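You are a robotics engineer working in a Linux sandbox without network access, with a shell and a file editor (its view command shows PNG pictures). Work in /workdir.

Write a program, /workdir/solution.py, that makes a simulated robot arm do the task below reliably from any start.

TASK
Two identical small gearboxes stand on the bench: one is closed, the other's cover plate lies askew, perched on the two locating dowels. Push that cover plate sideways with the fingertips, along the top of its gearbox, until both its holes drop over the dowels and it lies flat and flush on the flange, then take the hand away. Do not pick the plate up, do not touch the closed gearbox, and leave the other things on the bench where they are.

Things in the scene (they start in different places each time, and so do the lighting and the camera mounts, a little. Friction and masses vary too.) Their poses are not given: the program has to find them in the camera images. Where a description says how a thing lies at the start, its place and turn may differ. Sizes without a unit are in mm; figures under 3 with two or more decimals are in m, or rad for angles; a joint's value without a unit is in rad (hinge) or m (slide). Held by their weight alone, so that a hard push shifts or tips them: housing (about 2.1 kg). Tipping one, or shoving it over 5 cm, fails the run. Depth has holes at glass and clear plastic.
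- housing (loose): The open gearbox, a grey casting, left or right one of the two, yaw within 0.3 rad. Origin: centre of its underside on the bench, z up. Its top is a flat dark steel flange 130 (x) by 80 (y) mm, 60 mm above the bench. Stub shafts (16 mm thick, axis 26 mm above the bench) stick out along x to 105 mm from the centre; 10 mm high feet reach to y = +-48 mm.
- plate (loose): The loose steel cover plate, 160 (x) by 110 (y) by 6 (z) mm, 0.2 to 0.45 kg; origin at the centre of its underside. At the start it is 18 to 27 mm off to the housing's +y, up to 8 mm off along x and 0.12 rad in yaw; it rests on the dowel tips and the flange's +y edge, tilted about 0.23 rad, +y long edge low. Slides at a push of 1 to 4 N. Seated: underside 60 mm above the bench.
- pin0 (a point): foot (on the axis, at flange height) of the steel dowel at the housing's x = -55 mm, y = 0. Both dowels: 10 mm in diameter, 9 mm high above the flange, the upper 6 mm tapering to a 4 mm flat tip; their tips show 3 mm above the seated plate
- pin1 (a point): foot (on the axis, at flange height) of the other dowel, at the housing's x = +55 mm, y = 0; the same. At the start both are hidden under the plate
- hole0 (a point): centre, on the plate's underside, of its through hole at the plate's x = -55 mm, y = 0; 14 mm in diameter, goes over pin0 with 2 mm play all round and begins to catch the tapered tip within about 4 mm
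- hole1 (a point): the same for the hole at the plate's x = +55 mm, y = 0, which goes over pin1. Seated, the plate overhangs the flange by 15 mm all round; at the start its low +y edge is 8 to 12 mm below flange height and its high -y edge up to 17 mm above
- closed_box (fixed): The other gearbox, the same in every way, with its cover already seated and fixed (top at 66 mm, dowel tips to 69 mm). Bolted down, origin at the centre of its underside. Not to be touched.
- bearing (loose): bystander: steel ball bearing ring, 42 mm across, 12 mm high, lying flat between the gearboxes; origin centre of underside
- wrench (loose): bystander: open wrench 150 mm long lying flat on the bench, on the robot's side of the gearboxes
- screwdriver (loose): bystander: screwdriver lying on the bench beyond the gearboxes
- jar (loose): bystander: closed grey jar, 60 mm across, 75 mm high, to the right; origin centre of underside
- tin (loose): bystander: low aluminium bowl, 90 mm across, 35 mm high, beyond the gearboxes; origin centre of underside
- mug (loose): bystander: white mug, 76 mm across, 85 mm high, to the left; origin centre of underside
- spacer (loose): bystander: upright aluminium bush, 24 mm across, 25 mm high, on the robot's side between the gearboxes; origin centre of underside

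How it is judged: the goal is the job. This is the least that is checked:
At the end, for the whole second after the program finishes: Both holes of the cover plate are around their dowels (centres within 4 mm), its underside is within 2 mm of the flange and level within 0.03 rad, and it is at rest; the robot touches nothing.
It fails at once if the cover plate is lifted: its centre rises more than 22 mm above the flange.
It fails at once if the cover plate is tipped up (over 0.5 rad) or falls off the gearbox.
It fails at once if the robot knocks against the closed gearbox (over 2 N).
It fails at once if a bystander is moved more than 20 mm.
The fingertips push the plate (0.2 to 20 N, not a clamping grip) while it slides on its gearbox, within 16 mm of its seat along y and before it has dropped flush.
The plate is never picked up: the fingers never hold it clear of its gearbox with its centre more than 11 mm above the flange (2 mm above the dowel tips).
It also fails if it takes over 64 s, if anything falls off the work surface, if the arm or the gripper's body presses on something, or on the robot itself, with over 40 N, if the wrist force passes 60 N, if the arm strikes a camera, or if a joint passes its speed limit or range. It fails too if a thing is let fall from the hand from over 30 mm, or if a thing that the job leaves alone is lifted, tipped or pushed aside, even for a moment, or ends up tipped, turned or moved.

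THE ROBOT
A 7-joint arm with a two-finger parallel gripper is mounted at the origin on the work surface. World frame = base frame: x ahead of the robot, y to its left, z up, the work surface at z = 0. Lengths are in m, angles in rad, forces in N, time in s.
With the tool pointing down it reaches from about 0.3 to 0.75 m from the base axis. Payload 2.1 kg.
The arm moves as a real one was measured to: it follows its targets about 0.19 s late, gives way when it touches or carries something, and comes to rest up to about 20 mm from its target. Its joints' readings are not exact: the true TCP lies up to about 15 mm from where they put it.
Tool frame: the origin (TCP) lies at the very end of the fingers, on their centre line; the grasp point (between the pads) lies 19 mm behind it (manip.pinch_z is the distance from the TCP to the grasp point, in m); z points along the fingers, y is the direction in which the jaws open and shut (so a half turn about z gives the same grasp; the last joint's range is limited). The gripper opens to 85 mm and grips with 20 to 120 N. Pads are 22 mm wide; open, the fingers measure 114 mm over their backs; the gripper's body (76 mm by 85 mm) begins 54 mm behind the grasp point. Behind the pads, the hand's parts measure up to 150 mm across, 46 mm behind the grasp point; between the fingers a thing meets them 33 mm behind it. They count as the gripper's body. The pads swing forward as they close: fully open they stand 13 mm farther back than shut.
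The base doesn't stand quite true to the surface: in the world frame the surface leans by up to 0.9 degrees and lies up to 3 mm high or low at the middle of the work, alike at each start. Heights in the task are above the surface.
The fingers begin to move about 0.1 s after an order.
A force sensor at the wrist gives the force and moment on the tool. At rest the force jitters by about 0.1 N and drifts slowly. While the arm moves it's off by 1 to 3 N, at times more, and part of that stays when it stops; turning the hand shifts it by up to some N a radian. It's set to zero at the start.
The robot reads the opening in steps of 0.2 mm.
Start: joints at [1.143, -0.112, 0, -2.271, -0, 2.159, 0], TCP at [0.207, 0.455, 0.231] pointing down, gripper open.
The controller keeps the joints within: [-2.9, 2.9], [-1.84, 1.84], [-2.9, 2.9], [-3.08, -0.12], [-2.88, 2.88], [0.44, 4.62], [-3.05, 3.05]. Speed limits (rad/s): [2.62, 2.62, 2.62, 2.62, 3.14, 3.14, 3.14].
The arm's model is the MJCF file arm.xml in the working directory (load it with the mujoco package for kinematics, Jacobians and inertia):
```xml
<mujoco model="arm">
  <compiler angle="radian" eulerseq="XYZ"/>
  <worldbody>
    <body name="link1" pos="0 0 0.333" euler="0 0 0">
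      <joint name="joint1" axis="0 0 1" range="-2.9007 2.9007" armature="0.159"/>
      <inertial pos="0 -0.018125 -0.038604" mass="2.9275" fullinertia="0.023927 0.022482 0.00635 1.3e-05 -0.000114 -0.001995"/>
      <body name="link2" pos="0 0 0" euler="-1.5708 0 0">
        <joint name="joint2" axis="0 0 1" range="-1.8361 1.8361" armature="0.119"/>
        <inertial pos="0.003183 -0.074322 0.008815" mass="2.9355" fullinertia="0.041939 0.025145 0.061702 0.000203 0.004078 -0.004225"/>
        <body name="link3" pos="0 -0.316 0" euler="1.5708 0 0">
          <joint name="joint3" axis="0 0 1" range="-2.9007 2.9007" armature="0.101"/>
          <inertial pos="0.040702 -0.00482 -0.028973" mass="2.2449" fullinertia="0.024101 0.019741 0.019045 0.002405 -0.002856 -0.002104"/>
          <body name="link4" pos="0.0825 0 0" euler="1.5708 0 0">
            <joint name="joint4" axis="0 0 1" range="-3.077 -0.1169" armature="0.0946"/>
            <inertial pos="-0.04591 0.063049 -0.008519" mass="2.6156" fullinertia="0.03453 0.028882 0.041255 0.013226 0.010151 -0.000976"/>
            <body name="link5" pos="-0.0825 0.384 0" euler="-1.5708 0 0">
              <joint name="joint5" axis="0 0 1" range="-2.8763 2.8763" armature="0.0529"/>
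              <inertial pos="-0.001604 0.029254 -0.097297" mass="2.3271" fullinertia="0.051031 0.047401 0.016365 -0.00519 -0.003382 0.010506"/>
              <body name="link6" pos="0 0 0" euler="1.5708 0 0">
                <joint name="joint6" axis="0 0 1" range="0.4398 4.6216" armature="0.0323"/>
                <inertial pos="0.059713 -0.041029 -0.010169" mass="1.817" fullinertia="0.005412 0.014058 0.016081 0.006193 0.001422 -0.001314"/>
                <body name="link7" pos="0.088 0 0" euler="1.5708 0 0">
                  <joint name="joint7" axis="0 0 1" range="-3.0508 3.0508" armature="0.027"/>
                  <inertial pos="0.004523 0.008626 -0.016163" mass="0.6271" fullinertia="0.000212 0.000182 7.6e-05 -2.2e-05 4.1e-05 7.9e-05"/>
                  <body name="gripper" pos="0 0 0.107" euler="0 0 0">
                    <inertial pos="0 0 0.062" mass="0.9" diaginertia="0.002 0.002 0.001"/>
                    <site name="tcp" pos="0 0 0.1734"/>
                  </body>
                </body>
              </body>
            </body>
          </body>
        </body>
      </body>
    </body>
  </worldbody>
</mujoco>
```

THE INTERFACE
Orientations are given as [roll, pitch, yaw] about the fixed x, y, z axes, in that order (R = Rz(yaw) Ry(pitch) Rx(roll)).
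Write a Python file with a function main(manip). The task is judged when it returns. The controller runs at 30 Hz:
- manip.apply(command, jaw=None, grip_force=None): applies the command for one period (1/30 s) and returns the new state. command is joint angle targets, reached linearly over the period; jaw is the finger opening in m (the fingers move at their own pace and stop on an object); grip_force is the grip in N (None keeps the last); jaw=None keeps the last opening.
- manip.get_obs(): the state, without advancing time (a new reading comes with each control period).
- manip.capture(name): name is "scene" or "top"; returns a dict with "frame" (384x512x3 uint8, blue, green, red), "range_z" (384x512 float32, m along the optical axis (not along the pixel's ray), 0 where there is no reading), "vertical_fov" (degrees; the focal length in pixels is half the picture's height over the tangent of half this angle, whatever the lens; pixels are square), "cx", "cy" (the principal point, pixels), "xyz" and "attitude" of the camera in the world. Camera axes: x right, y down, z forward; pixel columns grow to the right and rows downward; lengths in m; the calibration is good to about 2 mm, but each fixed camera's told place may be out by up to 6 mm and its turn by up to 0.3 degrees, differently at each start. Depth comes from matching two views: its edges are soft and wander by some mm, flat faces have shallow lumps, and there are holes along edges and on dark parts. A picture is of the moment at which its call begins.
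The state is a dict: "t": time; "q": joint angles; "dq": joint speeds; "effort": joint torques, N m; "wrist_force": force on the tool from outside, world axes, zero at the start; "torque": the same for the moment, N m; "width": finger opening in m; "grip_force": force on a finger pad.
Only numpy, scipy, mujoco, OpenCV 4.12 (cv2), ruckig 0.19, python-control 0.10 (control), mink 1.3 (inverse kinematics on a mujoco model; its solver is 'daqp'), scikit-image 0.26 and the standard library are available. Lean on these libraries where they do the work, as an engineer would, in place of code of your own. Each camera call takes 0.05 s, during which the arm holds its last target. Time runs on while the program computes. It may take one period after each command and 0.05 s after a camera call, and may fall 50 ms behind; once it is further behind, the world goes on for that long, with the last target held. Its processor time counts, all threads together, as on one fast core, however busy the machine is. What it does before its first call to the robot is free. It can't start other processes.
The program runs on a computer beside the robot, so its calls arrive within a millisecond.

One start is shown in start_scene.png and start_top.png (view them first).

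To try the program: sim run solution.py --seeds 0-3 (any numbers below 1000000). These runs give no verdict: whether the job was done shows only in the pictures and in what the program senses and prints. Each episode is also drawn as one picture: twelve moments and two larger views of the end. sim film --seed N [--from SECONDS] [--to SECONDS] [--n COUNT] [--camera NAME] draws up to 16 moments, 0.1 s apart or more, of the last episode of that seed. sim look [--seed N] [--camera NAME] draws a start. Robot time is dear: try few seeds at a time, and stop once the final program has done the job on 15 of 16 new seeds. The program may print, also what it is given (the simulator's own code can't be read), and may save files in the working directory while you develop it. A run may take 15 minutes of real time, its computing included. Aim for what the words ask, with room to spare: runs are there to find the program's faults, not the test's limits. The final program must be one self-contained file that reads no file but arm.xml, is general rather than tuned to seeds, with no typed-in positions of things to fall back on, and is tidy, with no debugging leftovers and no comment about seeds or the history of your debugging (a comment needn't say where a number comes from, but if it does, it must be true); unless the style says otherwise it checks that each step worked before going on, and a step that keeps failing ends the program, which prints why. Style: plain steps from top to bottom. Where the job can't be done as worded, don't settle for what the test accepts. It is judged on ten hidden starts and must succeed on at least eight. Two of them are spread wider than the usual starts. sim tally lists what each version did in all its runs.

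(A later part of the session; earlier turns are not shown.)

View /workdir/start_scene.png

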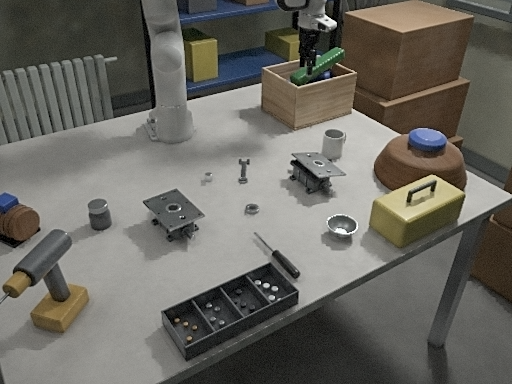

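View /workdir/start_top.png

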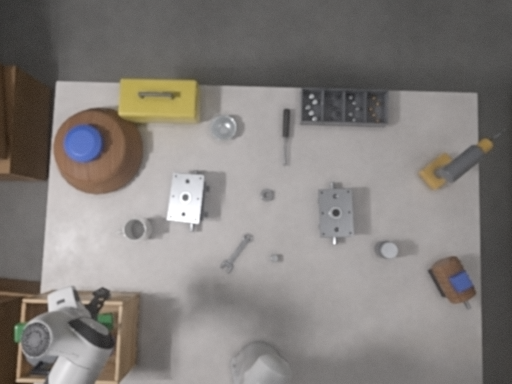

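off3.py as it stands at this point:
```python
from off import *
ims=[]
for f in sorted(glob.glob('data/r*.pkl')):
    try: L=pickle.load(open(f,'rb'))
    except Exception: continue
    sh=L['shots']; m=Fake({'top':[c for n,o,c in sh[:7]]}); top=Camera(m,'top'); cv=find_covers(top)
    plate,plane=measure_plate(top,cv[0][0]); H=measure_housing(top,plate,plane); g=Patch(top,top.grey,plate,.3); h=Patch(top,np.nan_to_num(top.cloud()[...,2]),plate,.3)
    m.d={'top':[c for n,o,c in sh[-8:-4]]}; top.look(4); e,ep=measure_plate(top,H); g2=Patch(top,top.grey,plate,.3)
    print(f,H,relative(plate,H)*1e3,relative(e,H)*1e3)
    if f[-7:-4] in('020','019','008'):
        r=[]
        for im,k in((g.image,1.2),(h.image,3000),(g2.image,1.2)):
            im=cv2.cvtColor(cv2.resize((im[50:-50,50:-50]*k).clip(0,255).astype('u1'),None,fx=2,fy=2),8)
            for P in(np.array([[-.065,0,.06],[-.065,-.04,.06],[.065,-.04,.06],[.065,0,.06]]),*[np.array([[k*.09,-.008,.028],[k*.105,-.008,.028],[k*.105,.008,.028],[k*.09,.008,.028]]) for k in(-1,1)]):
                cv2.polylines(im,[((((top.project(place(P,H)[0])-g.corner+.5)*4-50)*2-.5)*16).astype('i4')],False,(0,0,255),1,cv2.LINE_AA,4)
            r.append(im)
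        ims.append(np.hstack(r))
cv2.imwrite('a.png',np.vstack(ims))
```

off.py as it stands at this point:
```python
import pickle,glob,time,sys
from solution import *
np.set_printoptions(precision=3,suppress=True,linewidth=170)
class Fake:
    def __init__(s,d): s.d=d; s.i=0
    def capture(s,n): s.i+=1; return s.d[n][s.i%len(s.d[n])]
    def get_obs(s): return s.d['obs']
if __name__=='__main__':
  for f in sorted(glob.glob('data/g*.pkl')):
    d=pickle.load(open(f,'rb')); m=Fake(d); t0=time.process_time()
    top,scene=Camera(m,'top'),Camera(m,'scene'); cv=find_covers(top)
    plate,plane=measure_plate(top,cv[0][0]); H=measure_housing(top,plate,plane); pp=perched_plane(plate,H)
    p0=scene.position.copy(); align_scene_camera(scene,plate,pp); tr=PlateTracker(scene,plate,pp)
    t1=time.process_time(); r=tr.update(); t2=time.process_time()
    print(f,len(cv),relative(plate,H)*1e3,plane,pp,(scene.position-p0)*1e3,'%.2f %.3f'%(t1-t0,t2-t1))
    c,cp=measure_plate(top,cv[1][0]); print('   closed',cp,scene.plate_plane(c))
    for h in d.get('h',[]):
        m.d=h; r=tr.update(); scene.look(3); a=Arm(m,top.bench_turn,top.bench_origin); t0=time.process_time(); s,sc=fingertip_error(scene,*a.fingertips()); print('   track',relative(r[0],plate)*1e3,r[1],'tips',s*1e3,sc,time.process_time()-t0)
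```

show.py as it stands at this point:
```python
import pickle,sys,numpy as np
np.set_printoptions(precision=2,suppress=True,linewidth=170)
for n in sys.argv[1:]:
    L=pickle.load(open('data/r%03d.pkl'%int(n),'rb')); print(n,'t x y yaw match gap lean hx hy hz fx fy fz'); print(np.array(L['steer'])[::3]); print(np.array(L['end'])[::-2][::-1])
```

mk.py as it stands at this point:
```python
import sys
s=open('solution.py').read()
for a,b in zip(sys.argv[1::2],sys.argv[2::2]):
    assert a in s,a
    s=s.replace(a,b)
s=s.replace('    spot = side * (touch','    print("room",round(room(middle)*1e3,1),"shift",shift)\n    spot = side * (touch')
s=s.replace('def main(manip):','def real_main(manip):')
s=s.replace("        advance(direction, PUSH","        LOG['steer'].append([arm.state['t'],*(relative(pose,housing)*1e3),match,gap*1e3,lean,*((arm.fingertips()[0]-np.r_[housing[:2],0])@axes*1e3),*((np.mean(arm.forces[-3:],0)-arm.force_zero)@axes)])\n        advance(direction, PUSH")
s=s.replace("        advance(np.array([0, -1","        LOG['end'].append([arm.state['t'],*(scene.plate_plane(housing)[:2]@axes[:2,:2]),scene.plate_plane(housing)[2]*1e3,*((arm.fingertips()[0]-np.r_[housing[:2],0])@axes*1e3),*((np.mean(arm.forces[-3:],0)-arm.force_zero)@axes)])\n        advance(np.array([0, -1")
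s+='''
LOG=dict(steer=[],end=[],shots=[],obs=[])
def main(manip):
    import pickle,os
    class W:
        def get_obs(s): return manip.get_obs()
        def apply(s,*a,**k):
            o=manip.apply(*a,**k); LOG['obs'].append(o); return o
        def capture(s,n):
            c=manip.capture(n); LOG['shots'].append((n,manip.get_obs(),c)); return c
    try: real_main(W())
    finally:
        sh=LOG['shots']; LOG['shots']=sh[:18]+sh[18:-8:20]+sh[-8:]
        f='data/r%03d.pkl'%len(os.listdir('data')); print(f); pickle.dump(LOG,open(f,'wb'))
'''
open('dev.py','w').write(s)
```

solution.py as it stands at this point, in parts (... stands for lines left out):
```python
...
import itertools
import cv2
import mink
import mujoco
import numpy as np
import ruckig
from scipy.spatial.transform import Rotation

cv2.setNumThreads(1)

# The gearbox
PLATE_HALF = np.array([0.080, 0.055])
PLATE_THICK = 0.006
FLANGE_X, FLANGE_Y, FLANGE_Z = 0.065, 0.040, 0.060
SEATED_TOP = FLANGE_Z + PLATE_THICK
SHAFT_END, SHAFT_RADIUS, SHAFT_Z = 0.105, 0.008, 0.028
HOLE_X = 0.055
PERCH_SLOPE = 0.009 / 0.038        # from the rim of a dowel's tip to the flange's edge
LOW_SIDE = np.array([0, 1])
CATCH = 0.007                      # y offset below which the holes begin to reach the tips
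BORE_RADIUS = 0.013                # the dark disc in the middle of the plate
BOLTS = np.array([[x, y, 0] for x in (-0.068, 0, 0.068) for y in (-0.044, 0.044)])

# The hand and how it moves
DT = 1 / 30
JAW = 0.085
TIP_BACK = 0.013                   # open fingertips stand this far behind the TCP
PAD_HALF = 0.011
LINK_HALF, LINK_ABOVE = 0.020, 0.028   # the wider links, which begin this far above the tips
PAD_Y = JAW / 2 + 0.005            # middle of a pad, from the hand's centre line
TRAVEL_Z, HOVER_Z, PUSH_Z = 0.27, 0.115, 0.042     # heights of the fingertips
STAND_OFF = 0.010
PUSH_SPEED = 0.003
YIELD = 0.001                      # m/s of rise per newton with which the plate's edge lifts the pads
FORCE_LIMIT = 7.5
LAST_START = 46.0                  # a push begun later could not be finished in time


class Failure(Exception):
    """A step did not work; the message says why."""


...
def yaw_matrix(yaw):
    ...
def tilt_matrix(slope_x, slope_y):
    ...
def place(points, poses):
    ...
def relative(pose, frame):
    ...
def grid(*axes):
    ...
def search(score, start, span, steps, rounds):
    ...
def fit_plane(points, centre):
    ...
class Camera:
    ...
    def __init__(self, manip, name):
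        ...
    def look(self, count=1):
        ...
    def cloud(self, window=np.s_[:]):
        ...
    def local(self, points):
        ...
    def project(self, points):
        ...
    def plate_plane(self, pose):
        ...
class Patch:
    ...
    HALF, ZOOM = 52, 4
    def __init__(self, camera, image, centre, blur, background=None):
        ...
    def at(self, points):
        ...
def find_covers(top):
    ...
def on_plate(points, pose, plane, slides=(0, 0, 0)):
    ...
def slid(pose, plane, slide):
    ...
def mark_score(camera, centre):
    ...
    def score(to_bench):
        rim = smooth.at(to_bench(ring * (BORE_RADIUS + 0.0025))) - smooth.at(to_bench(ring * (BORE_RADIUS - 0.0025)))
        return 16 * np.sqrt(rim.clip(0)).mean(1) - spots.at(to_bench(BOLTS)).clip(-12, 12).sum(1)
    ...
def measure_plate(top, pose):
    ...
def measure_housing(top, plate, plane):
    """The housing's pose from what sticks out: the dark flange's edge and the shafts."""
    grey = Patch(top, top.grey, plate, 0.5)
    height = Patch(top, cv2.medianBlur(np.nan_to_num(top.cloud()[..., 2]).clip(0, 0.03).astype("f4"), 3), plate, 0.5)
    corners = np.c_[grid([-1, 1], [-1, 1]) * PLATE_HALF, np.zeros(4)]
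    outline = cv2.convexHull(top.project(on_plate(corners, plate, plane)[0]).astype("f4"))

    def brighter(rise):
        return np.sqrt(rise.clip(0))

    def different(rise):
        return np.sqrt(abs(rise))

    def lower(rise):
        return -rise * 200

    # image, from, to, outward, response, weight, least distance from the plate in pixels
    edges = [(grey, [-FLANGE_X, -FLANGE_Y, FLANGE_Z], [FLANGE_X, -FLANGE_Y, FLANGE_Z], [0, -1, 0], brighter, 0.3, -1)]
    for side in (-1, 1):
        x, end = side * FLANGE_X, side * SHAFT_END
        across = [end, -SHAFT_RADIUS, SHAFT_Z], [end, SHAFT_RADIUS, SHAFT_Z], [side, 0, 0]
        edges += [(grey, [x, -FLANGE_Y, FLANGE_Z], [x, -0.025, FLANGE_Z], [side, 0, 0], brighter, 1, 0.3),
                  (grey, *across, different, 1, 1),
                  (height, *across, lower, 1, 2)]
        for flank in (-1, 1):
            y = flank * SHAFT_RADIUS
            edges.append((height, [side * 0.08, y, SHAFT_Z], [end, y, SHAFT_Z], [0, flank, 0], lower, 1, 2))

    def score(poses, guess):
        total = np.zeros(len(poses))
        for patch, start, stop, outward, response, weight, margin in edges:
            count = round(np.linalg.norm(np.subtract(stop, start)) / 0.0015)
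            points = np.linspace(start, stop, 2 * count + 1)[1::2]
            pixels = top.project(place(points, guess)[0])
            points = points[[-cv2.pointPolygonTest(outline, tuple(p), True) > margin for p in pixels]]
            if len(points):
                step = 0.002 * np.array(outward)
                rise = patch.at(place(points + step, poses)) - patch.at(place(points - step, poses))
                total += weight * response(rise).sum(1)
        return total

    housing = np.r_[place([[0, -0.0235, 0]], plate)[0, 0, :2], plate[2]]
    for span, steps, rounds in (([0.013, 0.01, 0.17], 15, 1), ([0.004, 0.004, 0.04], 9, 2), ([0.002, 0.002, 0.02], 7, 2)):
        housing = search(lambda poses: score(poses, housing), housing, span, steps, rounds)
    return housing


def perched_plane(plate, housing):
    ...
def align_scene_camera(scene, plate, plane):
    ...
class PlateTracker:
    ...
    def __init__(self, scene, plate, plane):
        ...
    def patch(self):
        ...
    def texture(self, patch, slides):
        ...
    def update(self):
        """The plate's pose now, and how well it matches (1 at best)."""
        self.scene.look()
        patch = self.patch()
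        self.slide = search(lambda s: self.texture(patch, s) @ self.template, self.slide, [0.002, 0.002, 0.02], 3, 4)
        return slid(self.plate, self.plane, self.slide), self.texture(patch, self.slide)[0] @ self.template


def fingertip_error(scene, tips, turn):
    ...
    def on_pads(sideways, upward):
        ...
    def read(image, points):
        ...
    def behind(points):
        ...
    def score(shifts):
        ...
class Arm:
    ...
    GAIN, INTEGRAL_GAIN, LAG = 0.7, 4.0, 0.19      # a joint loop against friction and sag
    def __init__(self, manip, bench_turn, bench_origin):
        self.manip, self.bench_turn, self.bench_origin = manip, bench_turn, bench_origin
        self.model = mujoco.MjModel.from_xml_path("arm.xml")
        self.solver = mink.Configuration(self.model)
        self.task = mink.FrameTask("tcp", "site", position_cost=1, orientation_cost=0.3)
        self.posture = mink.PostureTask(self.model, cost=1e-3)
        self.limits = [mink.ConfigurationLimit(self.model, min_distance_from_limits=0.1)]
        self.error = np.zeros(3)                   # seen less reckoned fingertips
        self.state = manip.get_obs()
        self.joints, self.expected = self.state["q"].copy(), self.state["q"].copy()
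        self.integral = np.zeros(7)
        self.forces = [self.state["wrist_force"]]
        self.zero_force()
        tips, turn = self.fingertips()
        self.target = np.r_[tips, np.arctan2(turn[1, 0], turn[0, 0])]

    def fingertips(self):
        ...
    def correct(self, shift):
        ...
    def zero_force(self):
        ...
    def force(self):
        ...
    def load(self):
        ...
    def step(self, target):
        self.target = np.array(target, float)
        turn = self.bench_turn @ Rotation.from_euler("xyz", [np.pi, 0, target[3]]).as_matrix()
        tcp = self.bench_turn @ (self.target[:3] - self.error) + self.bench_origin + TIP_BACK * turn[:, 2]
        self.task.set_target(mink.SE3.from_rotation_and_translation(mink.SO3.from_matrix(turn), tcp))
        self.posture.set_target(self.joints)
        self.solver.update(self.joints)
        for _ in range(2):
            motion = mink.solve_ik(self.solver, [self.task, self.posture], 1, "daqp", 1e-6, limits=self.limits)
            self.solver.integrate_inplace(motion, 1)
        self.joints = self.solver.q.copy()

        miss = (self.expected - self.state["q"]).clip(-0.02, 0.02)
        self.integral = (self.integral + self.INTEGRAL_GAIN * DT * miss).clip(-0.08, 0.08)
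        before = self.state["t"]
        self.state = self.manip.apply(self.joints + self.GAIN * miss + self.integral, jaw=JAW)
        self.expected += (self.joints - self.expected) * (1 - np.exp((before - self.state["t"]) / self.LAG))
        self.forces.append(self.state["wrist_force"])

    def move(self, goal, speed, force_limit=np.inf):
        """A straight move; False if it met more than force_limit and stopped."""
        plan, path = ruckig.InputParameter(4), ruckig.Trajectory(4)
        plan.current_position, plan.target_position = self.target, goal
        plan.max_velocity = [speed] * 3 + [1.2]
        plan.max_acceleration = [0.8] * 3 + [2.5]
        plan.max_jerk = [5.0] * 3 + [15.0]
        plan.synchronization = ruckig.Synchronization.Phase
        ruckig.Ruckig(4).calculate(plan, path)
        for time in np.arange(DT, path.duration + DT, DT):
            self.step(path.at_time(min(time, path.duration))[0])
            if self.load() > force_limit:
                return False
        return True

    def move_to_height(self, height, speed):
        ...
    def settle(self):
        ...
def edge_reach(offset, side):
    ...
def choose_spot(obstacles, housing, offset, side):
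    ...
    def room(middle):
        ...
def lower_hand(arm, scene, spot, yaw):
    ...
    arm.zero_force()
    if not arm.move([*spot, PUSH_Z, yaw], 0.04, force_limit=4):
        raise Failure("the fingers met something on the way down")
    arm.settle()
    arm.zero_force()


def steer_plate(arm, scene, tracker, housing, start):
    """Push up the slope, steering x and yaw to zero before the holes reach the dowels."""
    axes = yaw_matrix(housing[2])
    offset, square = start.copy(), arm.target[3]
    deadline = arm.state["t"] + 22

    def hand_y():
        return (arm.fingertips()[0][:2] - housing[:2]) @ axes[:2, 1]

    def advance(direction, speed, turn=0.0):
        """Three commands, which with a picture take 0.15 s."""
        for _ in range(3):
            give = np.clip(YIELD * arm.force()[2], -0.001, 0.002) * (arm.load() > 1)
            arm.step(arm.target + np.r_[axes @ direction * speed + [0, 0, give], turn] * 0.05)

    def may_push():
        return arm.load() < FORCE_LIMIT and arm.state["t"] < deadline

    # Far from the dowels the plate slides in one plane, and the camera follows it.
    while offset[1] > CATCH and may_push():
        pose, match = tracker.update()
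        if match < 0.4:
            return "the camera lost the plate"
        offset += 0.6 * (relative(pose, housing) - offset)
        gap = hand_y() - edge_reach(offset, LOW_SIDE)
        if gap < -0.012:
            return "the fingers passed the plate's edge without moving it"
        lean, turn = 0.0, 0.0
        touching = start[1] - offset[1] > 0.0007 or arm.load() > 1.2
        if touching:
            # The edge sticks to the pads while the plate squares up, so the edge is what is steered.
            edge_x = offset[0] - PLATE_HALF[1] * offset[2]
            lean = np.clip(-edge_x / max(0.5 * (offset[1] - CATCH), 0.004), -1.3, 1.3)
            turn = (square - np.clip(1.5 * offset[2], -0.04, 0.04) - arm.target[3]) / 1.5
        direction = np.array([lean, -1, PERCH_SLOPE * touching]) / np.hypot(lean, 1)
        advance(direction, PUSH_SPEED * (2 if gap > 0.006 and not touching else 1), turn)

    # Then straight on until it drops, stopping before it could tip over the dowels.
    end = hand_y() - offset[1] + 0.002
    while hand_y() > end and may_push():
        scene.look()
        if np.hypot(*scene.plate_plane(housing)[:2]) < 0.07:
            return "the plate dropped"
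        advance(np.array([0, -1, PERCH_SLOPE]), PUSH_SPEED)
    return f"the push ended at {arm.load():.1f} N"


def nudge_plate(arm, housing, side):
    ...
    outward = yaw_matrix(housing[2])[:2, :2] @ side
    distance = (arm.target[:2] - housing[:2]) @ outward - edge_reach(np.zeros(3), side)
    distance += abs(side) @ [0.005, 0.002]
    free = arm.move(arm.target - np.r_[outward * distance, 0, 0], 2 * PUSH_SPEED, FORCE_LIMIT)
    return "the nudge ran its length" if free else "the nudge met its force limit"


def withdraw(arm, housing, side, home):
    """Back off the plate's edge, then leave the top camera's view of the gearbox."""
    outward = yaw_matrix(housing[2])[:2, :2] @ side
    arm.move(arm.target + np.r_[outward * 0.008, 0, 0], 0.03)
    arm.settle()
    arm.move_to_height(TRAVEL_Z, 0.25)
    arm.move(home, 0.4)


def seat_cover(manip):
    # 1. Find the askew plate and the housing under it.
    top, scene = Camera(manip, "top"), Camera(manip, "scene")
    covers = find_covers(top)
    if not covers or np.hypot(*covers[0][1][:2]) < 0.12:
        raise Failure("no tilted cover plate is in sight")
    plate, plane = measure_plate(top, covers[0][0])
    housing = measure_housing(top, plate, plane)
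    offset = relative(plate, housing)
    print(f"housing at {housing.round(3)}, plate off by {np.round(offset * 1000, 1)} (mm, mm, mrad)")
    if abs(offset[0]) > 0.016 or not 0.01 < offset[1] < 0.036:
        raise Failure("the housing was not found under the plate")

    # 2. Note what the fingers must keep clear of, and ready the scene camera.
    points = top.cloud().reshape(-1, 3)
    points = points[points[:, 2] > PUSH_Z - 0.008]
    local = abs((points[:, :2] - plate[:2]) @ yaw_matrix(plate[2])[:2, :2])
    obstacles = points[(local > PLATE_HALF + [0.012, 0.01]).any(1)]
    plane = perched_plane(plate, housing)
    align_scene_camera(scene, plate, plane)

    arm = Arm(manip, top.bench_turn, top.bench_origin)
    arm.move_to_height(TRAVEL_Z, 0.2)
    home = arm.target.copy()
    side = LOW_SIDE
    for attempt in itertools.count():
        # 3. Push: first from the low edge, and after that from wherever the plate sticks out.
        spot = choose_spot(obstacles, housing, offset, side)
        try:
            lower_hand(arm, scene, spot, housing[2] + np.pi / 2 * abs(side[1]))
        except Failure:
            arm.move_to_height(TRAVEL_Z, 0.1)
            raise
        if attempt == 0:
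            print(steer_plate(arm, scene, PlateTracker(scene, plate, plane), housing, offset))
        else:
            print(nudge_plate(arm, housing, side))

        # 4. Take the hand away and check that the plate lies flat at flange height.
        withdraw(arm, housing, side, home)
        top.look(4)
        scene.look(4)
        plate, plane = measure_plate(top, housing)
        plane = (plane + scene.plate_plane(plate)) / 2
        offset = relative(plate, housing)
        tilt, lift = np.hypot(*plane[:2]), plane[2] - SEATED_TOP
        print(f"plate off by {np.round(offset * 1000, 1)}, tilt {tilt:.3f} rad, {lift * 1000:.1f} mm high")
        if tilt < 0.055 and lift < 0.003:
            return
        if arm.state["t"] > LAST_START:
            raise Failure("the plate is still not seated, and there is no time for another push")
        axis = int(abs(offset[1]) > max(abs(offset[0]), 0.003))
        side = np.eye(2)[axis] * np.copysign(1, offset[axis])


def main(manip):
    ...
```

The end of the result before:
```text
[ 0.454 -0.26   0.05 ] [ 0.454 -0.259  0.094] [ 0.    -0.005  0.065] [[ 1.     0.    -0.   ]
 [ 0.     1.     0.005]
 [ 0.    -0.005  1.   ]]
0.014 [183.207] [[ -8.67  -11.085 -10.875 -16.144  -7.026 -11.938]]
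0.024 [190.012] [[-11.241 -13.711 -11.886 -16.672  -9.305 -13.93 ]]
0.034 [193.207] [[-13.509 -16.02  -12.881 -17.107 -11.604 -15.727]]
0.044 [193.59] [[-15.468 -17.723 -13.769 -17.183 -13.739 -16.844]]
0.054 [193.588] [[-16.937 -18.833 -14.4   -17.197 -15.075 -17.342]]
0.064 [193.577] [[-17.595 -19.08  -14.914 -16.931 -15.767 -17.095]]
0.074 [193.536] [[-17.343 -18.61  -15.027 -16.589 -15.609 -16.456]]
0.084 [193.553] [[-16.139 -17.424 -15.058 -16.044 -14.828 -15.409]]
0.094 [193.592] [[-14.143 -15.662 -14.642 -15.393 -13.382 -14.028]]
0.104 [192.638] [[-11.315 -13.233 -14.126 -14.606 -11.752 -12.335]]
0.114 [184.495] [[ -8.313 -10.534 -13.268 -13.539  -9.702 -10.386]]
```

```bash
cd /workdir; python3 - <<'E'
s=open('solution.py').read()
def rep(a,b):
    global s
    assert a in s,a
    s=s.replace(a,b)
rep("        return 16 * np.sqrt(rim.clip(0)).mean(1) - spots.at(to_bench(BOLTS)).clip(-12, 12).sum(1)",
    "        return 16 * np.sqrt(rim.clip(0)).mean(1) - 10 * np.arcsinh(spots.at(to_bench(BOLTS)) / 10).sum(1)")
rep("""    # image, from, to, outward, response, weight, least distance from the plate in pixels
    edges = [(grey, [-FLANGE_X, -FLANGE_Y, FLANGE_Z], [FLANGE_X, -FLANGE_Y, FLANGE_Z], [0, -1, 0], brighter, 0.3, -1)]
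""","""    # Seen from its own side, the dark strip ends at the flange's lower edge.
    sees_side = relative(top.position, plate)[1] < -PLATE_HALF[1]
    rim_z = FLANGE_Z - FLANGE_THICK * sees_side

    # image, from, to, outward, response, weight, least distance from the plate in pixels
    edges = [(grey, [-FLANGE_X, -FLANGE_Y, rim_z], [FLANGE_X, -FLANGE_Y, rim_z], [0, -1, 0], brighter, 0.3, -1)]
""")
rep("SEATED_TOP =","FLANGE_THICK = 0.008\nSEATED_TOP =")
rep("""YIELD = 0.001                      # m/s of rise per newton with which the plate's edge lifts the pads
FORCE_LIMIT = 7.5
""","""YIELD = 0.0015                     # m/s of rise per newton of drag across the plate's plane
TOUCH_FORCE, EASY_FORCE, FORCE_LIMIT = 0.7, 5.0, 8.0
""")
a=s.index('def steer_plate'); b=s.index('def withdraw')
s=s[:a]+'''def reach_of_hand(arm, housing, side):
    return relative(np.r_[arm.fingertips()[0][:2], 0], housing)[:2] @ side


def advance(arm, housing, heading, slope, speed=PUSH_SPEED, turn=0.0):
    """Push on for three commands, which with a picture take 0.15 s.

    The plate locks if the pads drag its edge down, so the hand rises until it
    presses only along the plate's slope. It slows to a halt at FORCE_LIMIT.
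    """
    heading = yaw_matrix(housing[2])[:2, :2] @ heading / np.linalg.norm(heading)
    for _ in range(3):
        force = arm.force()
        forward = speed * np.clip((FORCE_LIMIT - arm.load()) / (FORCE_LIMIT - EASY_FORCE), -1, 1)
        drag = force[2] - slope * (force[:2] @ heading)
        rise = slope * forward + np.clip(YIELD * drag, -0.001, 0.003) if arm.load() > TOUCH_FORCE else 0
        target = arm.target + np.r_[heading * forward, rise, turn] * 0.05
        target[2] = np.clip(target[2], PUSH_Z - 0.002, PUSH_Z + 0.014)
        arm.step(target)


def has_dropped(scene, housing):
    """Take a picture, and tell whether the plate in it lies flat and low."""
    scene.look()
    plane = scene.plate_plane(housing)
    return np.hypot(*plane[:2]) < 0.07 and plane[2] < SEATED_TOP + 0.004


def push_straight(arm, scene, housing, side, end, slope, seconds, speed=PUSH_SPEED):
    """Push from this side until the plate drops or the hand has come in to end."""
    deadline = arm.state["t"] + seconds
    while reach_of_hand(arm, housing, side) > end:
        if has_dropped(scene, housing):
            return "the plate dropped"
        if arm.state["t"] > deadline:
            return f"the push stalled at {arm.load():.1f} N"
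        advance(arm, housing, -side, slope, speed)
    return "the push ran its length"


def steer_plate(arm, scene, tracker, housing, start):
    """Push up the slope, steering x and yaw to zero before the holes reach the dowels."""
    offset, square = start.copy(), arm.target[3]
    deadline = arm.state["t"] + 20
    while offset[1] > CATCH:
        if has_dropped(scene, housing):
            return "the plate dropped"
        if arm.state["t"] > deadline:
            return f"the push stalled at {arm.load():.1f} N"
        pose, match = tracker.update()
        if match < 0.4:
            return "the plate left its slope"
        offset += 0.6 * (relative(pose, housing) - offset)
        gap = reach_of_hand(arm, housing, LOW_SIDE) - edge_reach(offset, LOW_SIDE)
        if gap < -0.012:
            return "the fingers passed the plate's edge without moving it"
        if start[1] - offset[1] < 0.0015 and arm.load() < TOUCH_FORCE:
            advance(arm, housing, -LOW_SIDE, PERCH_SLOPE, PUSH_SPEED * (2 if gap > 0.006 else 1))
            continue
        # The edge sticks to the pads while the plate squares up, so the edge is what is steered.
        edge_x = offset[0] - PLATE_HALF[1] * offset[2]
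        lean = np.clip(-edge_x / max(0.5 * (offset[1] - CATCH), 0.004), -1.3, 1.3)
        turn = (square - np.clip(1.5 * offset[2], -0.04, 0.04) - arm.target[3]) / 1.5
        advance(arm, housing, [lean, -1], PERCH_SLOPE / np.hypot(lean, 1), turn=turn)

    # Then straight on, stopping before the plate could tip over the dowels.
    end = reach_of_hand(arm, housing, LOW_SIDE) - offset[1] + 0.002
    return push_straight(arm, scene, housing, LOW_SIDE, end, PERCH_SLOPE, seconds=5)


def nudge_plate(arm, scene, housing, plane, side):
    """Push the plate from this side to a little past its seat, unless it drops first."""
    end = edge_reach(np.zeros(3), side) - abs(side) @ [0.005, 0.002]
    slope = -plane[:2] @ yaw_matrix(housing[2])[:2, :2] @ side
    return push_straight(arm, scene, housing, side, end, slope, seconds=7, speed=1.7 * PUSH_SPEED)


'''+s[b:]
rep('''        """The plate's pose now, and how well it matches (1 at best)."""
        self.scene.look()
''','''        """The plate's pose in the latest picture, and how well it matches (1 at best)."""
''')
rep("nudge_plate(arm, housing, side))","nudge_plate(arm, scene, housing, plane, side))")
rep("LAST_START = 46.0","LAST_START = 44.0")
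rep('''        """A straight move; False''','''        """A straight move; False''')
open('solution.py','w').write(s)
m=open('mk.py').read()
L=[l for l in m.split('\n') if "LOG['steer']" not in l and "LOG['end']" not in l]
i=L.index("s+='''")
L[i:i]=['''s=s.replace("        if gap < -0.012","        axes=yaw_matrix(housing[2]); LOG['steer'].append([arm.state['t'],*(relative(pose,housing)*1e3),match,gap*1e3,arm.target[2]*1e3,*((arm.fingertips()[0]-np.r_[housing[:2],0])@axes*1e3),*(arm.force()@axes)])\\n        if gap < -0.012")''',
'''s=s.replace("        advance(arm, housing, -side,","        axes=yaw_matrix(housing[2]); pl=scene.plate_plane(housing); LOG['end'].append([arm.state['t'],*(pl[:2]@axes[:2,:2]),pl[2]*1e3,*((arm.fingertips()[0]-np.r_[housing[:2],0])@axes*1e3),*(arm.force()@axes)])\\n        advance(arm, housing, -side,")''']
open('mk.py','w').write('\n'.join(L))
E
python3 off3.py; OMP_NUM_THREADS=1 python3 off.py | grep data; python3 mk.py; sim run dev.py --seeds 101; python3 show.py 21
python3 mk.py "while offset[1] > CATCH:" "while offset[1] > CATCH:
        if offset[1]<.0145: return 'cut short'"; sim run dev.py --seeds 101; python3 show.py 22
```

```text
data/r007.pkl [ 0.494 -0.126 -0.136] [  7.648  25.497 -18.036] [-0.482 -0.313 22.449]
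data/r008.pkl [ 0.498  0.181 -0.07 ] [  -6.867   20.466 -117.679] [ 1.078 -0.354  5.204]
data/r009.pkl [ 0.602  0.076 -0.242] [  1.633  26.351 -18.036] [-0.773  2.752  9.49 ]
data/r010.pkl [ 0.515 -0.206  0.052] [ -5.651  24.87  -20.536] [-1.01   0.819  3.673]
data/r011.pkl [ 0.532  0.09  -0.276] [ 8.272 26.252 69.107] [ 0.756 -0.422 13.878]
data/r012.pkl [ 0.488 -0.104  0.267] [ -6.864  25.971 -34.286] [0.728 0.34  5.816]
data/r013.pkl [ 0.602  0.076 -0.242] [  1.633  26.351 -18.036] [0.173 1.472 9.49 ]
data/r014.pkl [ 0.488 -0.104  0.267] [ -6.864  25.971 -34.286] [ 0.703 -0.097 14.184]
data/r015.pkl [ 0.515 -0.206  0.052] [ -5.651  24.87  -20.536] [-0.894  1.283 12.347]
data/r017.pkl [ 0.494 -0.126 -0.136] [  7.648  25.497 -18.036] [-2.143  0.231 21.837]
data/r018.pkl [ 0.488 -0.104  0.267] [ -6.864  25.971 -34.286] [ 2.608 -0.364 23.367]
data/r019.pkl [ 0.454 -0.26   0.051] [-5.048 27.25  -3.75 ] [ 0.242  1.132 13.265]
data/r020.pkl [ 0.563  0.237 -0.128] [-4.352 23.866 72.857] [0.071 4.721 8.061]
data/g0.pkl 2 [ -6.116  25.245 -14.286] [ 0.003 -0.202  0.07 ] [ 0.012 -0.237  0.07 ] [ 1.934 -3.059  0.   ] 0.23 0.011
data/g1.pkl 2 [  0.923  25.793 -10.   ] [-0.068 -0.22   0.07 ] [-0.058 -0.23   0.07 ] [ 6.792 -2.204  0.   ] 0.25 0.013
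data/g2.pkl 2 [ -7.015  25.933 -28.452] [ 0.063 -0.194  0.069] [ 0.061 -0.229  0.069] [-5.398  9.311  0.   ] 0.25 0.010
data/g3.pkl 2 [ 8.13  26.643 70.357] [-0.042 -0.209  0.069] [-0.065 -0.228  0.069] [10.706 -2.654  0.   ] 0.24 0.011
data/g4.pkl 2 [  0.111  28.26  -13.75 ] [-0.059 -0.222  0.069] [-0.06  -0.229  0.069] [2.789 0.    0.   ] 0.25 0.013
data/g5.pkl 2 [  7.979  25.193 -14.286] [-0.028 -0.237  0.069] [-0.033 -0.235  0.07 ] [-1.934  6.388  0.   ] 0.24 0.014
data/g6.pkl 2 [  -7.527   20.75  -115.179] [-0.027 -0.232  0.07 ] [-0.017 -0.236  0.071] [-3.194 -1.934  0.   ] 0.27 0.013
seed 101: ran (27.15 s, 0.27 s of it while the program computed)
  peaks (forces smoothed over 0.04 s; joint_speed as a share of its limit): {'wrist_N': 4.88, 'joint_speed': 0.78}
  printed:
    housing at [ 0.454 -0.26   0.052], plate off by [-5.  27.3 -3.7] (mm, mm, mrad)
    room 20.0 shift 0.0
    fingertips seen [ 0.3 -1.9  1.5] mm off (match 1.26)
    the plate dropped
    plate off by [-0.3  1.9 -0.9], tilt 0.011 rad, -0.0 mm high
    The cover plate is seated.
    data/r021.pkl
seed 101 drawn, picture: /workdir/pics/film_26_101.png
1 run
21 t x y yaw match gap lean hx hy hz fx fy fz
[[ 10.72  -5.05  27.25  -3.75   0.99   9.98  42.    -1.17 103.43  41.7    0.03  -0.04  -0.14]
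 [ 11.38  -5.3   27.26  -3.75   0.98   8.73  42.    -3.14 102.18  41.64  -0.36  -0.17   0.07]
 [ 11.82  -5.31  27.02  -1.25   0.98   7.8   42.    -3.87 100.87  41.35  -0.31  -0.11   0.12]
 [ 12.28  -5.07  26.77   3.75   0.96   4.32  42.    -2.52  97.26  42.32  -0.1   -0.13  -0.18]
 [ 12.72  -5.07  26.77   1.25   0.93   1.99  42.    -2.85  94.84  42.53  -0.09   0.14   0.04]
 [ 13.18  -5.07  26.77   3.75   0.91   0.31  42.    -2.78  93.22  42.91  -0.27   0.07  -0.06]
 [ 13.62  -5.07  26.77   1.25   0.9    0.14  42.23  -2.71  92.91  42.67  -0.42   1.24   0.47]
 [ 14.07  -5.55  27.28 -13.75   0.87  -1.01  43.48  -2.58  92.67  41.96  -1.6    2.71   0.89]
 [ 14.53  -4.6   26.26  11.25   0.87  -1.87  44.94  -2.61  90.82  42.35  -2.7    3.89   1.12]
 [ 14.97  -0.32  21.9   43.75   0.85  -4.19  46.01  -0.34  86.68  45.07  -1.25   2.2   -1.28]
 [ 15.43  -0.34  21.66  46.25   0.85  -3.7   45.86   0.51  86.37  45.87  -0.8    1.62  -1.32]
 [ 15.88  -0.1   21.4   41.25   0.85  -3.43  45.71   0.82  86.1   46.13  -0.45   2.16  -1.15]
 [ 16.32   0.11  20.66  28.75   0.85  -2.96  45.57   1.73  85.4   46.42   0.19   2.01  -1.3 ]
 [ 16.77  -0.14  20.67  21.25   0.82  -3.14  45.43   2.07  84.75  46.41   0.78   2.56  -1.13]
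 [ 17.23  -0.15  20.43  13.75   0.82  -2.89  46.01   2.1   84.31  46.06   0.01   4.12   0.78]
 [ 17.68  -0.24  18.73  21.25   0.82  -3.6   47.59   2.24  82.67  46.48  -0.23   4.82   0.5 ]
 [ 18.12  -0.11  16.53  13.75   0.82  -3.21  48.69   2.68  80.5   47.3   -0.27   3.7   -0.34]
 [ 18.57   0.01  14.09  26.25   0.83  -3.41  49.19   2.57  78.39  47.81  -0.1    3.31  -0.45]
 [ 19.02   0.17  12.37  18.75   0.84  -3.11  49.85   2.5   76.85  48.22  -0.07   3.57  -0.58]
 [ 19.48   0.71   8.45  21.25   0.84  -2.88  50.02   2.66  73.47  49.25  -0.32   1.86  -0.68]
 [ 19.93   1.17   7.7   23.75   0.83  -1.88  50.07   2.74  73.22  49.7   -0.54   1.65  -0.86]
 [ 20.38   1.17   7.7   23.75   0.83  -1.86  50.12   2.77  73.15  49.85  -0.8    2.24  -0.89]]
[]
seed 101: ran (42.71 s, 0.26 s of it while the program computed)
  peaks (forces smoothed over 0.04 s; joint_speed as a share of its limit): {'wrist_N': 6.97, 'joint_speed': 0.78}
  printed:
    housing at [ 0.454 -0.26   0.052], plate off by [-5.  27.3 -3.7] (mm, mm, mrad)
    room 20.0 shift 0.0
    fingertips seen [ 0.1  2.4 -2.5] mm off (match 1.21)
    cut short
    plate off by [ 0.6 13.7  5.2], tilt 0.237 rad, 6.2 mm high
    room 20.0 shift 0.0
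    fingertips seen [-1.8 -4.2 -0.6] mm off (match 1.30)
    the plate dropped
    plate off by [ 1.3 -0.2 14.8], tilt 0.020 rad, -0.2 mm high
    The cover plate is seated.
    data/r022.pkl
seed 101 drawn, picture: /workdir/pics/film_27_101.png
1 run
22 t x y yaw match gap lean hx hy hz fx fy fz
[[ 10.35  -5.05  27.25  -1.25   0.99  10.47  42.    -1.25 103.84  41.52   0.06   0.19  -0.02]
 [ 11.    -5.31  27.02  -1.25   0.98   9.27  42.    -2.94 102.43  41.62   0.08   0.11  -0.04]
 [ 11.45  -5.31  27.02   1.25   0.97   7.78  42.    -3.82 100.82  41.31  -0.11   0.3    0.16]
 [ 11.9   -5.07  26.77   1.25   0.94   4.35  42.    -2.63  97.19  42.26  -0.29   0.24   0.15]
 [ 12.35  -5.07  26.77   1.25   0.93   4.04  42.36  -2.6   96.83  42.31  -0.44   2.35  -0.15]
 [ 12.8   -4.86  26.03  18.75   0.92   2.3   43.23  -3.22  95.16  42.37  -1.01   3.93   0.9 ]
 [ 13.25  -3.68  24.75  36.25   0.9    0.3   44.76  -2.66  93.09  43.    -1.97   4.26   0.84]
 [ 13.7   -1.16  20.24  28.75   0.89   0.63  45.32   0.02  89.06  44.65  -0.83   2.32  -1.12]
 [ 14.15  -1.18  19.99  26.25   0.88   1.45  45.18   0.54  88.93  45.32  -0.45   1.75  -1.31]
 [ 14.6   -1.18  19.99  23.75   0.88   1.4   45.02   0.76  88.7   45.37  -0.35   2.05  -1.3 ]
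 [ 15.05  -1.18  19.99  23.75   0.87   1.29  45.06   1.01  88.48  45.3   -0.77   2.85  -0.84]
 [ 15.5   -0.97  19.25  18.75   0.87   1.5   45.27   1.68  87.89  45.47  -0.85   3.13  -0.84]
 [ 15.95  -0.31  17.51  18.75   0.87   1.03  45.42   2.46  85.81  45.94  -0.67   3.15  -0.71]
 [ 16.4   -0.36  16.54  18.75   0.86   1.15  46.01   2.63  85.07  46.02  -0.67   3.89  -0.13]
 [ 16.85   0.27  14.32  16.25   0.87   1.43  46.58   3.15  82.99  46.56  -0.32   3.42  -0.67]]
[[31.73 -0.   -0.19 74.9   0.77 90.13 41.68 -0.16  0.1   0.11]
 [32.03  0.01 -0.21 74.51  0.16 88.73 42.01 -0.09 -0.07  0.01]
 [32.33  0.   -0.16 77.02 -0.43 87.91 41.66  0.19  0.23  0.29]
 [32.63 -0.   -0.2  75.72 -0.96 87.16 41.35 -0.08  0.2   0.16]
 [32.93 -0.   -0.17 75.74 -0.64 85.44 41.64 -0.11  0.21  0.03]
 [33.23 -0.01 -0.17 75.85  0.31 83.19 42.35 -0.1   0.21  0.11]
 [33.53  0.   -0.17 75.93 -0.07 80.94 42.58  0.15  0.24 -0.14]
 [33.83 -0.01 -0.18 76.54  0.01 79.16 43.   -0.21  0.45 -0.09]
 [34.13 -0.01 -0.2  76.33 -0.07 79.02 42.95  0.03  1.47  0.  ]
 [34.43 -0.02 -0.19 76.05  0.04 78.71 42.58 -1.01  3.84  2.63]
 [34.73  0.01 -0.17 75.98 -0.11 77.87 42.52 -1.47  6.17  3.68]
 [35.03 -0.03 -0.21 76.12 -0.24 74.9  43.53 -1.17  5.76  2.3 ]
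 [35.33  0.03 -0.16 74.4   0.17 72.28 44.71 -1.    4.12  0.7 ]
 [35.63  0.02 -0.17 75.6   0.59 70.29 46.22 -0.64  3.14  0.19]
 [35.93  0.01 -0.14 74.95  0.77 69.97 47.11 -0.91  3.24 -0.01]
 [36.23  0.03 -0.17 73.68  1.   68.84 47.95 -0.53  2.91  0.24]]
```

```bash
cd /workdir; cat > js.py <<'E'
import pickle,numpy as np
import matplotlib; matplotlib.use('Agg'); import matplotlib.pyplot as plt
L=pickle.load(open('data/r021.pkl','rb')); t=[o['t'] for o in L['obs']]
f,a=plt.subplots(2,1,figsize=(14,9)); a[0].plot(t,[o['dq'] for o in L['obs']]); a[0].legend(range(1,8)); a[1].plot(t,[o['q'] for o in L['obs']]); plt.savefig('b.png',dpi=80)
E
python3 js.py
```

View /workdir/b.png

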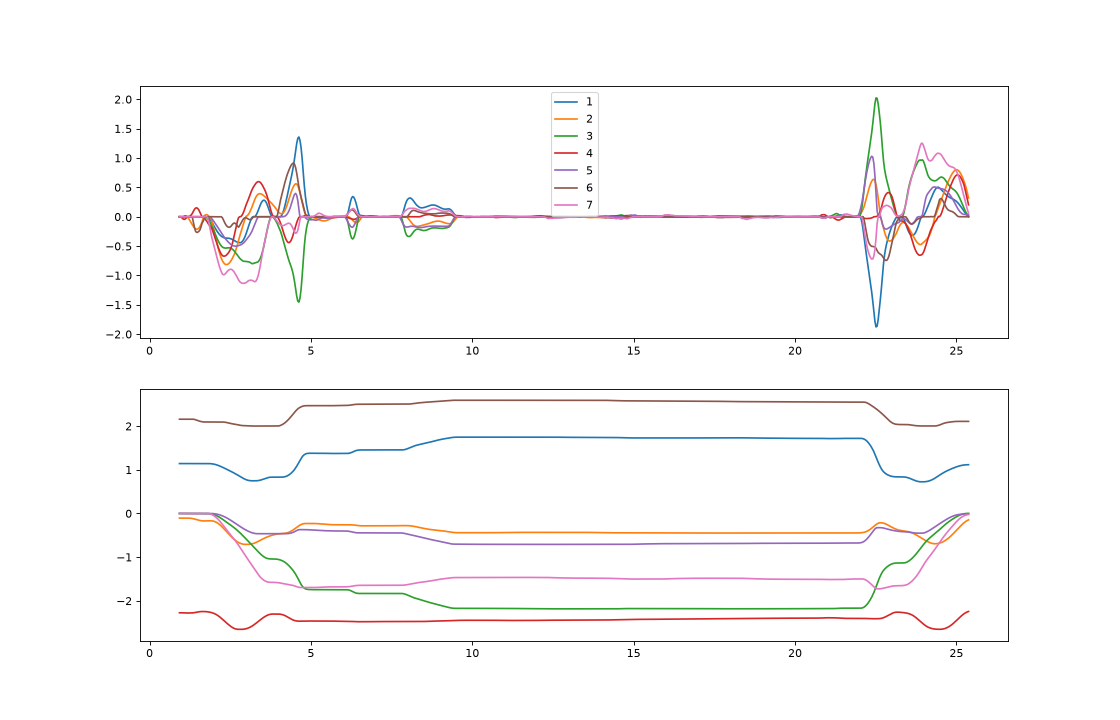

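```bash
cd /workdir; python3 - <<'E'
s=open('solution.py').read()
def rep(a,b):
    global s
    assert a in s,a
    s=s.replace(a,b)
rep("        self.posture = mink.PostureTask(self.model, cost=1e-3)\n","        self.posture = mink.PostureTask(self.model, cost=[0, 0, 0.3, 0, 0, 0, 0])\n        self.posture.set_target(np.zeros(7))       # joint 3 stays at zero: the elbow is up\n")
rep("        self.posture.set_target(self.joints)\n","")
rep("        rise = slope * forward + np.clip(YIELD * drag, -0.001, 0.003) if arm.load() > TOUCH_FORCE else 0\n",
    "        rise = slope * forward + np.clip(YIELD * drag, -0.001, 0.003) * (arm.load() > TOUCH_FORCE)\n")
rep("0.27, 0.115, 0.042 ","0.27, 0.115, 0.040 ")
rep("PUSH_Z - 0.002, PUSH_Z + 0.014","PUSH_Z - 0.002, PUSH_Z + 0.015")
rep("PUSH_Z - 0.008]","PUSH_Z - 0.006]")
rep("0.020, 0.028 ","0.020, 0.030 ")
rep("""    plane = scene.plate_plane(housing)
    return""","""    try:
        plane = scene.plate_plane(housing)
    except Failure:                                # the hand hides it
        return False
    return""")
open('solution.py','w').write(s)
E
python3 mk.py; sim run dev.py --seeds 101; python3 show.py 23; sed -i 's/r021/r023/' js.py; python3 js.py; sim run dev.py --seeds 6; python3 show.py 24
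```

View /workdir/b.png

```text
seed 101: ran (27.11 s, 0.23 s of it while the program computed)
  peaks (forces smoothed over 0.04 s; joint_speed as a share of its limit): {'wrist_N': 4.17, 'joint_speed': 0.48}
  printed:
    housing at [ 0.454 -0.26   0.052], plate off by [-5.  27.3 -3.7] (mm, mm, mrad)
    room 20.0 shift 0.0
    fingertips seen [-3.5 -1.1 -6. ] mm off (match 1.30)
    the plate dropped
    plate off by [-0.4  1.1 -2.8], tilt 0.012 rad, 0.1 mm high
    The cover plate is seated.
    data/r023.pkl
seed 101 drawn, picture: /workdir/pics/film_28_101.png
1 run
23 t x y yaw match gap lean hx hy hz fx fy fz
[[  9.03  -5.05  27.25  -3.75   0.99   9.88  40.    -2.59 103.32  39.23   0.08   0.08   0.14]
 [  9.68  -5.05  27.25  -3.75   0.99   9.92  40.64  -2.57 103.36  39.23  -0.09   0.01  -0.04]
 [ 10.12  -5.06  27.01  -1.25   0.98   7.54  41.28  -2.09 100.67  40.07  -0.14  -0.16  -0.11]
 [ 10.57  -5.31  27.02   1.25   0.94   3.33  41.81  -2.03  96.4   41.06  -0.04  -0.03  -0.34]
 [ 11.03  -5.31  27.02   3.75   0.92   1.38  42.13  -1.7   94.59  41.65   0.03   0.04  -0.14]
 [ 11.47  -5.31  27.02   3.75   0.89  -0.22  42.45  -2.27  92.99  42.19  -0.17   0.08  -0.02]
 [ 11.93  -5.07  26.77   3.75   0.87  -1.01  42.77  -2.49  92.02  42.55  -0.33   0.02   0.06]
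 [ 12.38  -5.06  27.01   3.75   0.87  -2.12  43.09  -2.45  91.01  43.     0.28   0.07  -0.27]
 [ 12.82  -5.31  27.02   3.75   0.86  -2.41  43.3   -2.54  90.8   43.13   0.38   1.08  -0.56]
 [ 13.28  -5.33  26.54   6.25   0.86  -3.21  43.18  -3.03  89.75  43.32  -0.29   1.61  -0.92]
 [ 13.72  -5.37  25.81  21.25   0.85  -4.25  43.03  -3.26  88.64  43.61  -1.25   2.08  -1.17]
 [ 14.18  -4.43  24.79  28.75   0.84  -5.27  42.86  -2.36  87.13  44.02  -1.97   2.3   -0.46]
 [ 14.62  -3.23  23.75  28.75   0.82  -5.8   43.81  -1.11  85.75  44.2   -2.68   3.42   0.65]
 [ 15.07  -1.81  22.22  13.75   0.82  -5.19  45.04   0.96  84.16  44.66  -1.93   3.14   0.26]
 [ 15.53  -0.64  20.7   16.25   0.82  -5.24  45.71   2.25  82.61  45.21  -1.4    2.98  -0.74]
 [ 15.97   0.05  19.44  16.25   0.81  -5.3   45.94   2.8   81.43  45.61  -1.07   2.56  -1.  ]
 [ 16.43   0.26  18.7   16.25   0.79  -5.35  45.86   3.07  80.33  45.87  -0.44   2.8   -1.24]
 [ 16.88   0.43  17.23  18.75   0.8   -5.23  45.85   3.18  79.21  46.07   0.19   2.92  -1.02]
 [ 17.32   0.13  16.27  11.25   0.81  -5.05  46.07   3.21  78.13  46.27   0.11   3.4   -0.7 ]
 [ 17.77   0.27  14.32  26.25   0.82  -5.37  46.49   2.96  76.64  46.58   0.08   3.56  -0.47]
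 [ 18.23   0.22  13.35  18.75   0.82  -5.45  46.99   3.01  75.25  46.9   -0.37   3.55  -0.41]
 [ 18.68   0.38  11.63  21.25   0.83  -5.27  47.57   3.18  73.68  47.3   -0.34   3.35  -0.56]
 [ 19.12   1.23   8.67  18.75   0.83  -5.02  48.01   3.64  71.43  47.99  -0.32   2.08  -0.71]
 [ 19.57   1.88   6.93  23.75   0.81  -4.19  48.35   3.83  70.14  48.38  -0.45   2.21  -0.34]]
[[20.18  0.01 -0.16 76.01  3.74 69.34 48.67 -0.51  2.78 -0.3 ]]
seed 6: ran (33.11 s, 0.28 s of it while the program computed)
  peaks (forces smoothed over 0.04 s; joint_speed as a share of its limit): {'wrist_N': 3.75, 'joint_speed': 0.47}
  printed:
    housing at [ 0.498  0.18  -0.069], plate off by [  -6.9   20.4 -117.7] (mm, mm, mrad)
    room 20.0 shift 0.0
    fingertips seen [-3.3 -2.9  0.6] mm off (match 0.95)
    the plate dropped
    plate off by [ -6.6  16.8 -96.4], tilt 0.234 rad, 4.8 mm high
    room 20.0 shift 0.0
    fingertips seen [-1.6 -2.9 -0.6] mm off (match 0.99)
    the plate dropped
    plate off by [-0.   0.1 23.4], tilt 0.030 rad, -0.3 mm high
    The cover plate is seated.
    data/r024.pkl
seed 6 drawn, picture: /workdir/pics/film_29_6.png
1 run
24 t x y yaw match gap lean hx hy hz fx fy fz
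[[   9.34   -6.87   20.43 -117.68    1.      9.54   40.     -3.93  102.04   39.7     0.07   -0.13   -0.01]]
[[21.51 -0.04  0.05 71.22 -3.86 97.24 39.85 -0.    0.02  0.04]
 [21.81 -0.08  0.02 70.38 -3.83 97.27 39.88 -0.27 -0.03  0.1 ]
 [22.11 -0.06 -0.   72.17 -3.14 96.22 39.89 -0.32  0.11 -0.28]
 [22.41 -0.03 -0.03 71.79 -2.72 95.57 39.89 -0.24  0.12 -0.02]
 [22.71 -0.06 -0.04 71.8  -2.11 94.64 39.89 -0.28  0.38 -0.34]
 [23.01 -0.09 -0.01 70.25 -0.91 92.81 39.94 -0.31  0.3  -0.21]
 [23.31 -0.04  0.03 72.24 -1.19 90.97 40.99  0.1   0.53 -0.71]
 [23.61 -0.07 -0.04 73.17 -2.65 89.03 41.58 -0.18  1.14 -0.53]
 [23.91 -0.08  0.04 70.36 -3.62 87.41 41.93 -0.79  1.99 -0.9 ]
 [24.21 -0.08  0.01 69.72 -3.98 85.59 42.27 -1.06  1.75 -0.64]
 [24.51 -0.05 -0.   72.17 -3.79 83.79 42.67 -1.33  1.73 -0.73]
 [24.81 -0.08  0.02 71.48 -3.65 82.33 42.99 -1.46  2.01 -0.43]
 [25.11 -0.06  0.03 70.61 -3.52 80.66 43.36 -1.25  2.32 -0.17]
 [25.41 -0.04 -0.08 73.6  -3.41 78.89 43.77 -1.29  2.16 -0.29]
 [25.71 -0.05 -0.02 72.52 -3.38 77.27 44.15 -1.22  2.09 -0.81]
 [26.01 -0.03 -0.24 74.42 -3.36 75.51 44.52 -1.31  1.77 -0.38]
 [26.31 -0.02 -0.16 73.43 -2.9  74.02 45.06 -0.79  1.62 -0.44]
 [26.61 -0.03 -0.2  75.75 -3.01 73.1  45.38 -0.91  2.14 -0.15]
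 [26.91  0.   -0.13 72.7  -3.13 71.95 46.92 -1.43  2.33  0.94]
 [27.21  0.   -0.12 72.29 -3.23 71.16 47.66 -1.3   2.83  1.38]
 [27.51 -0.01 -0.1  71.63 -2.99 69.24 48.21 -1.28  3.16  1.13]]
```

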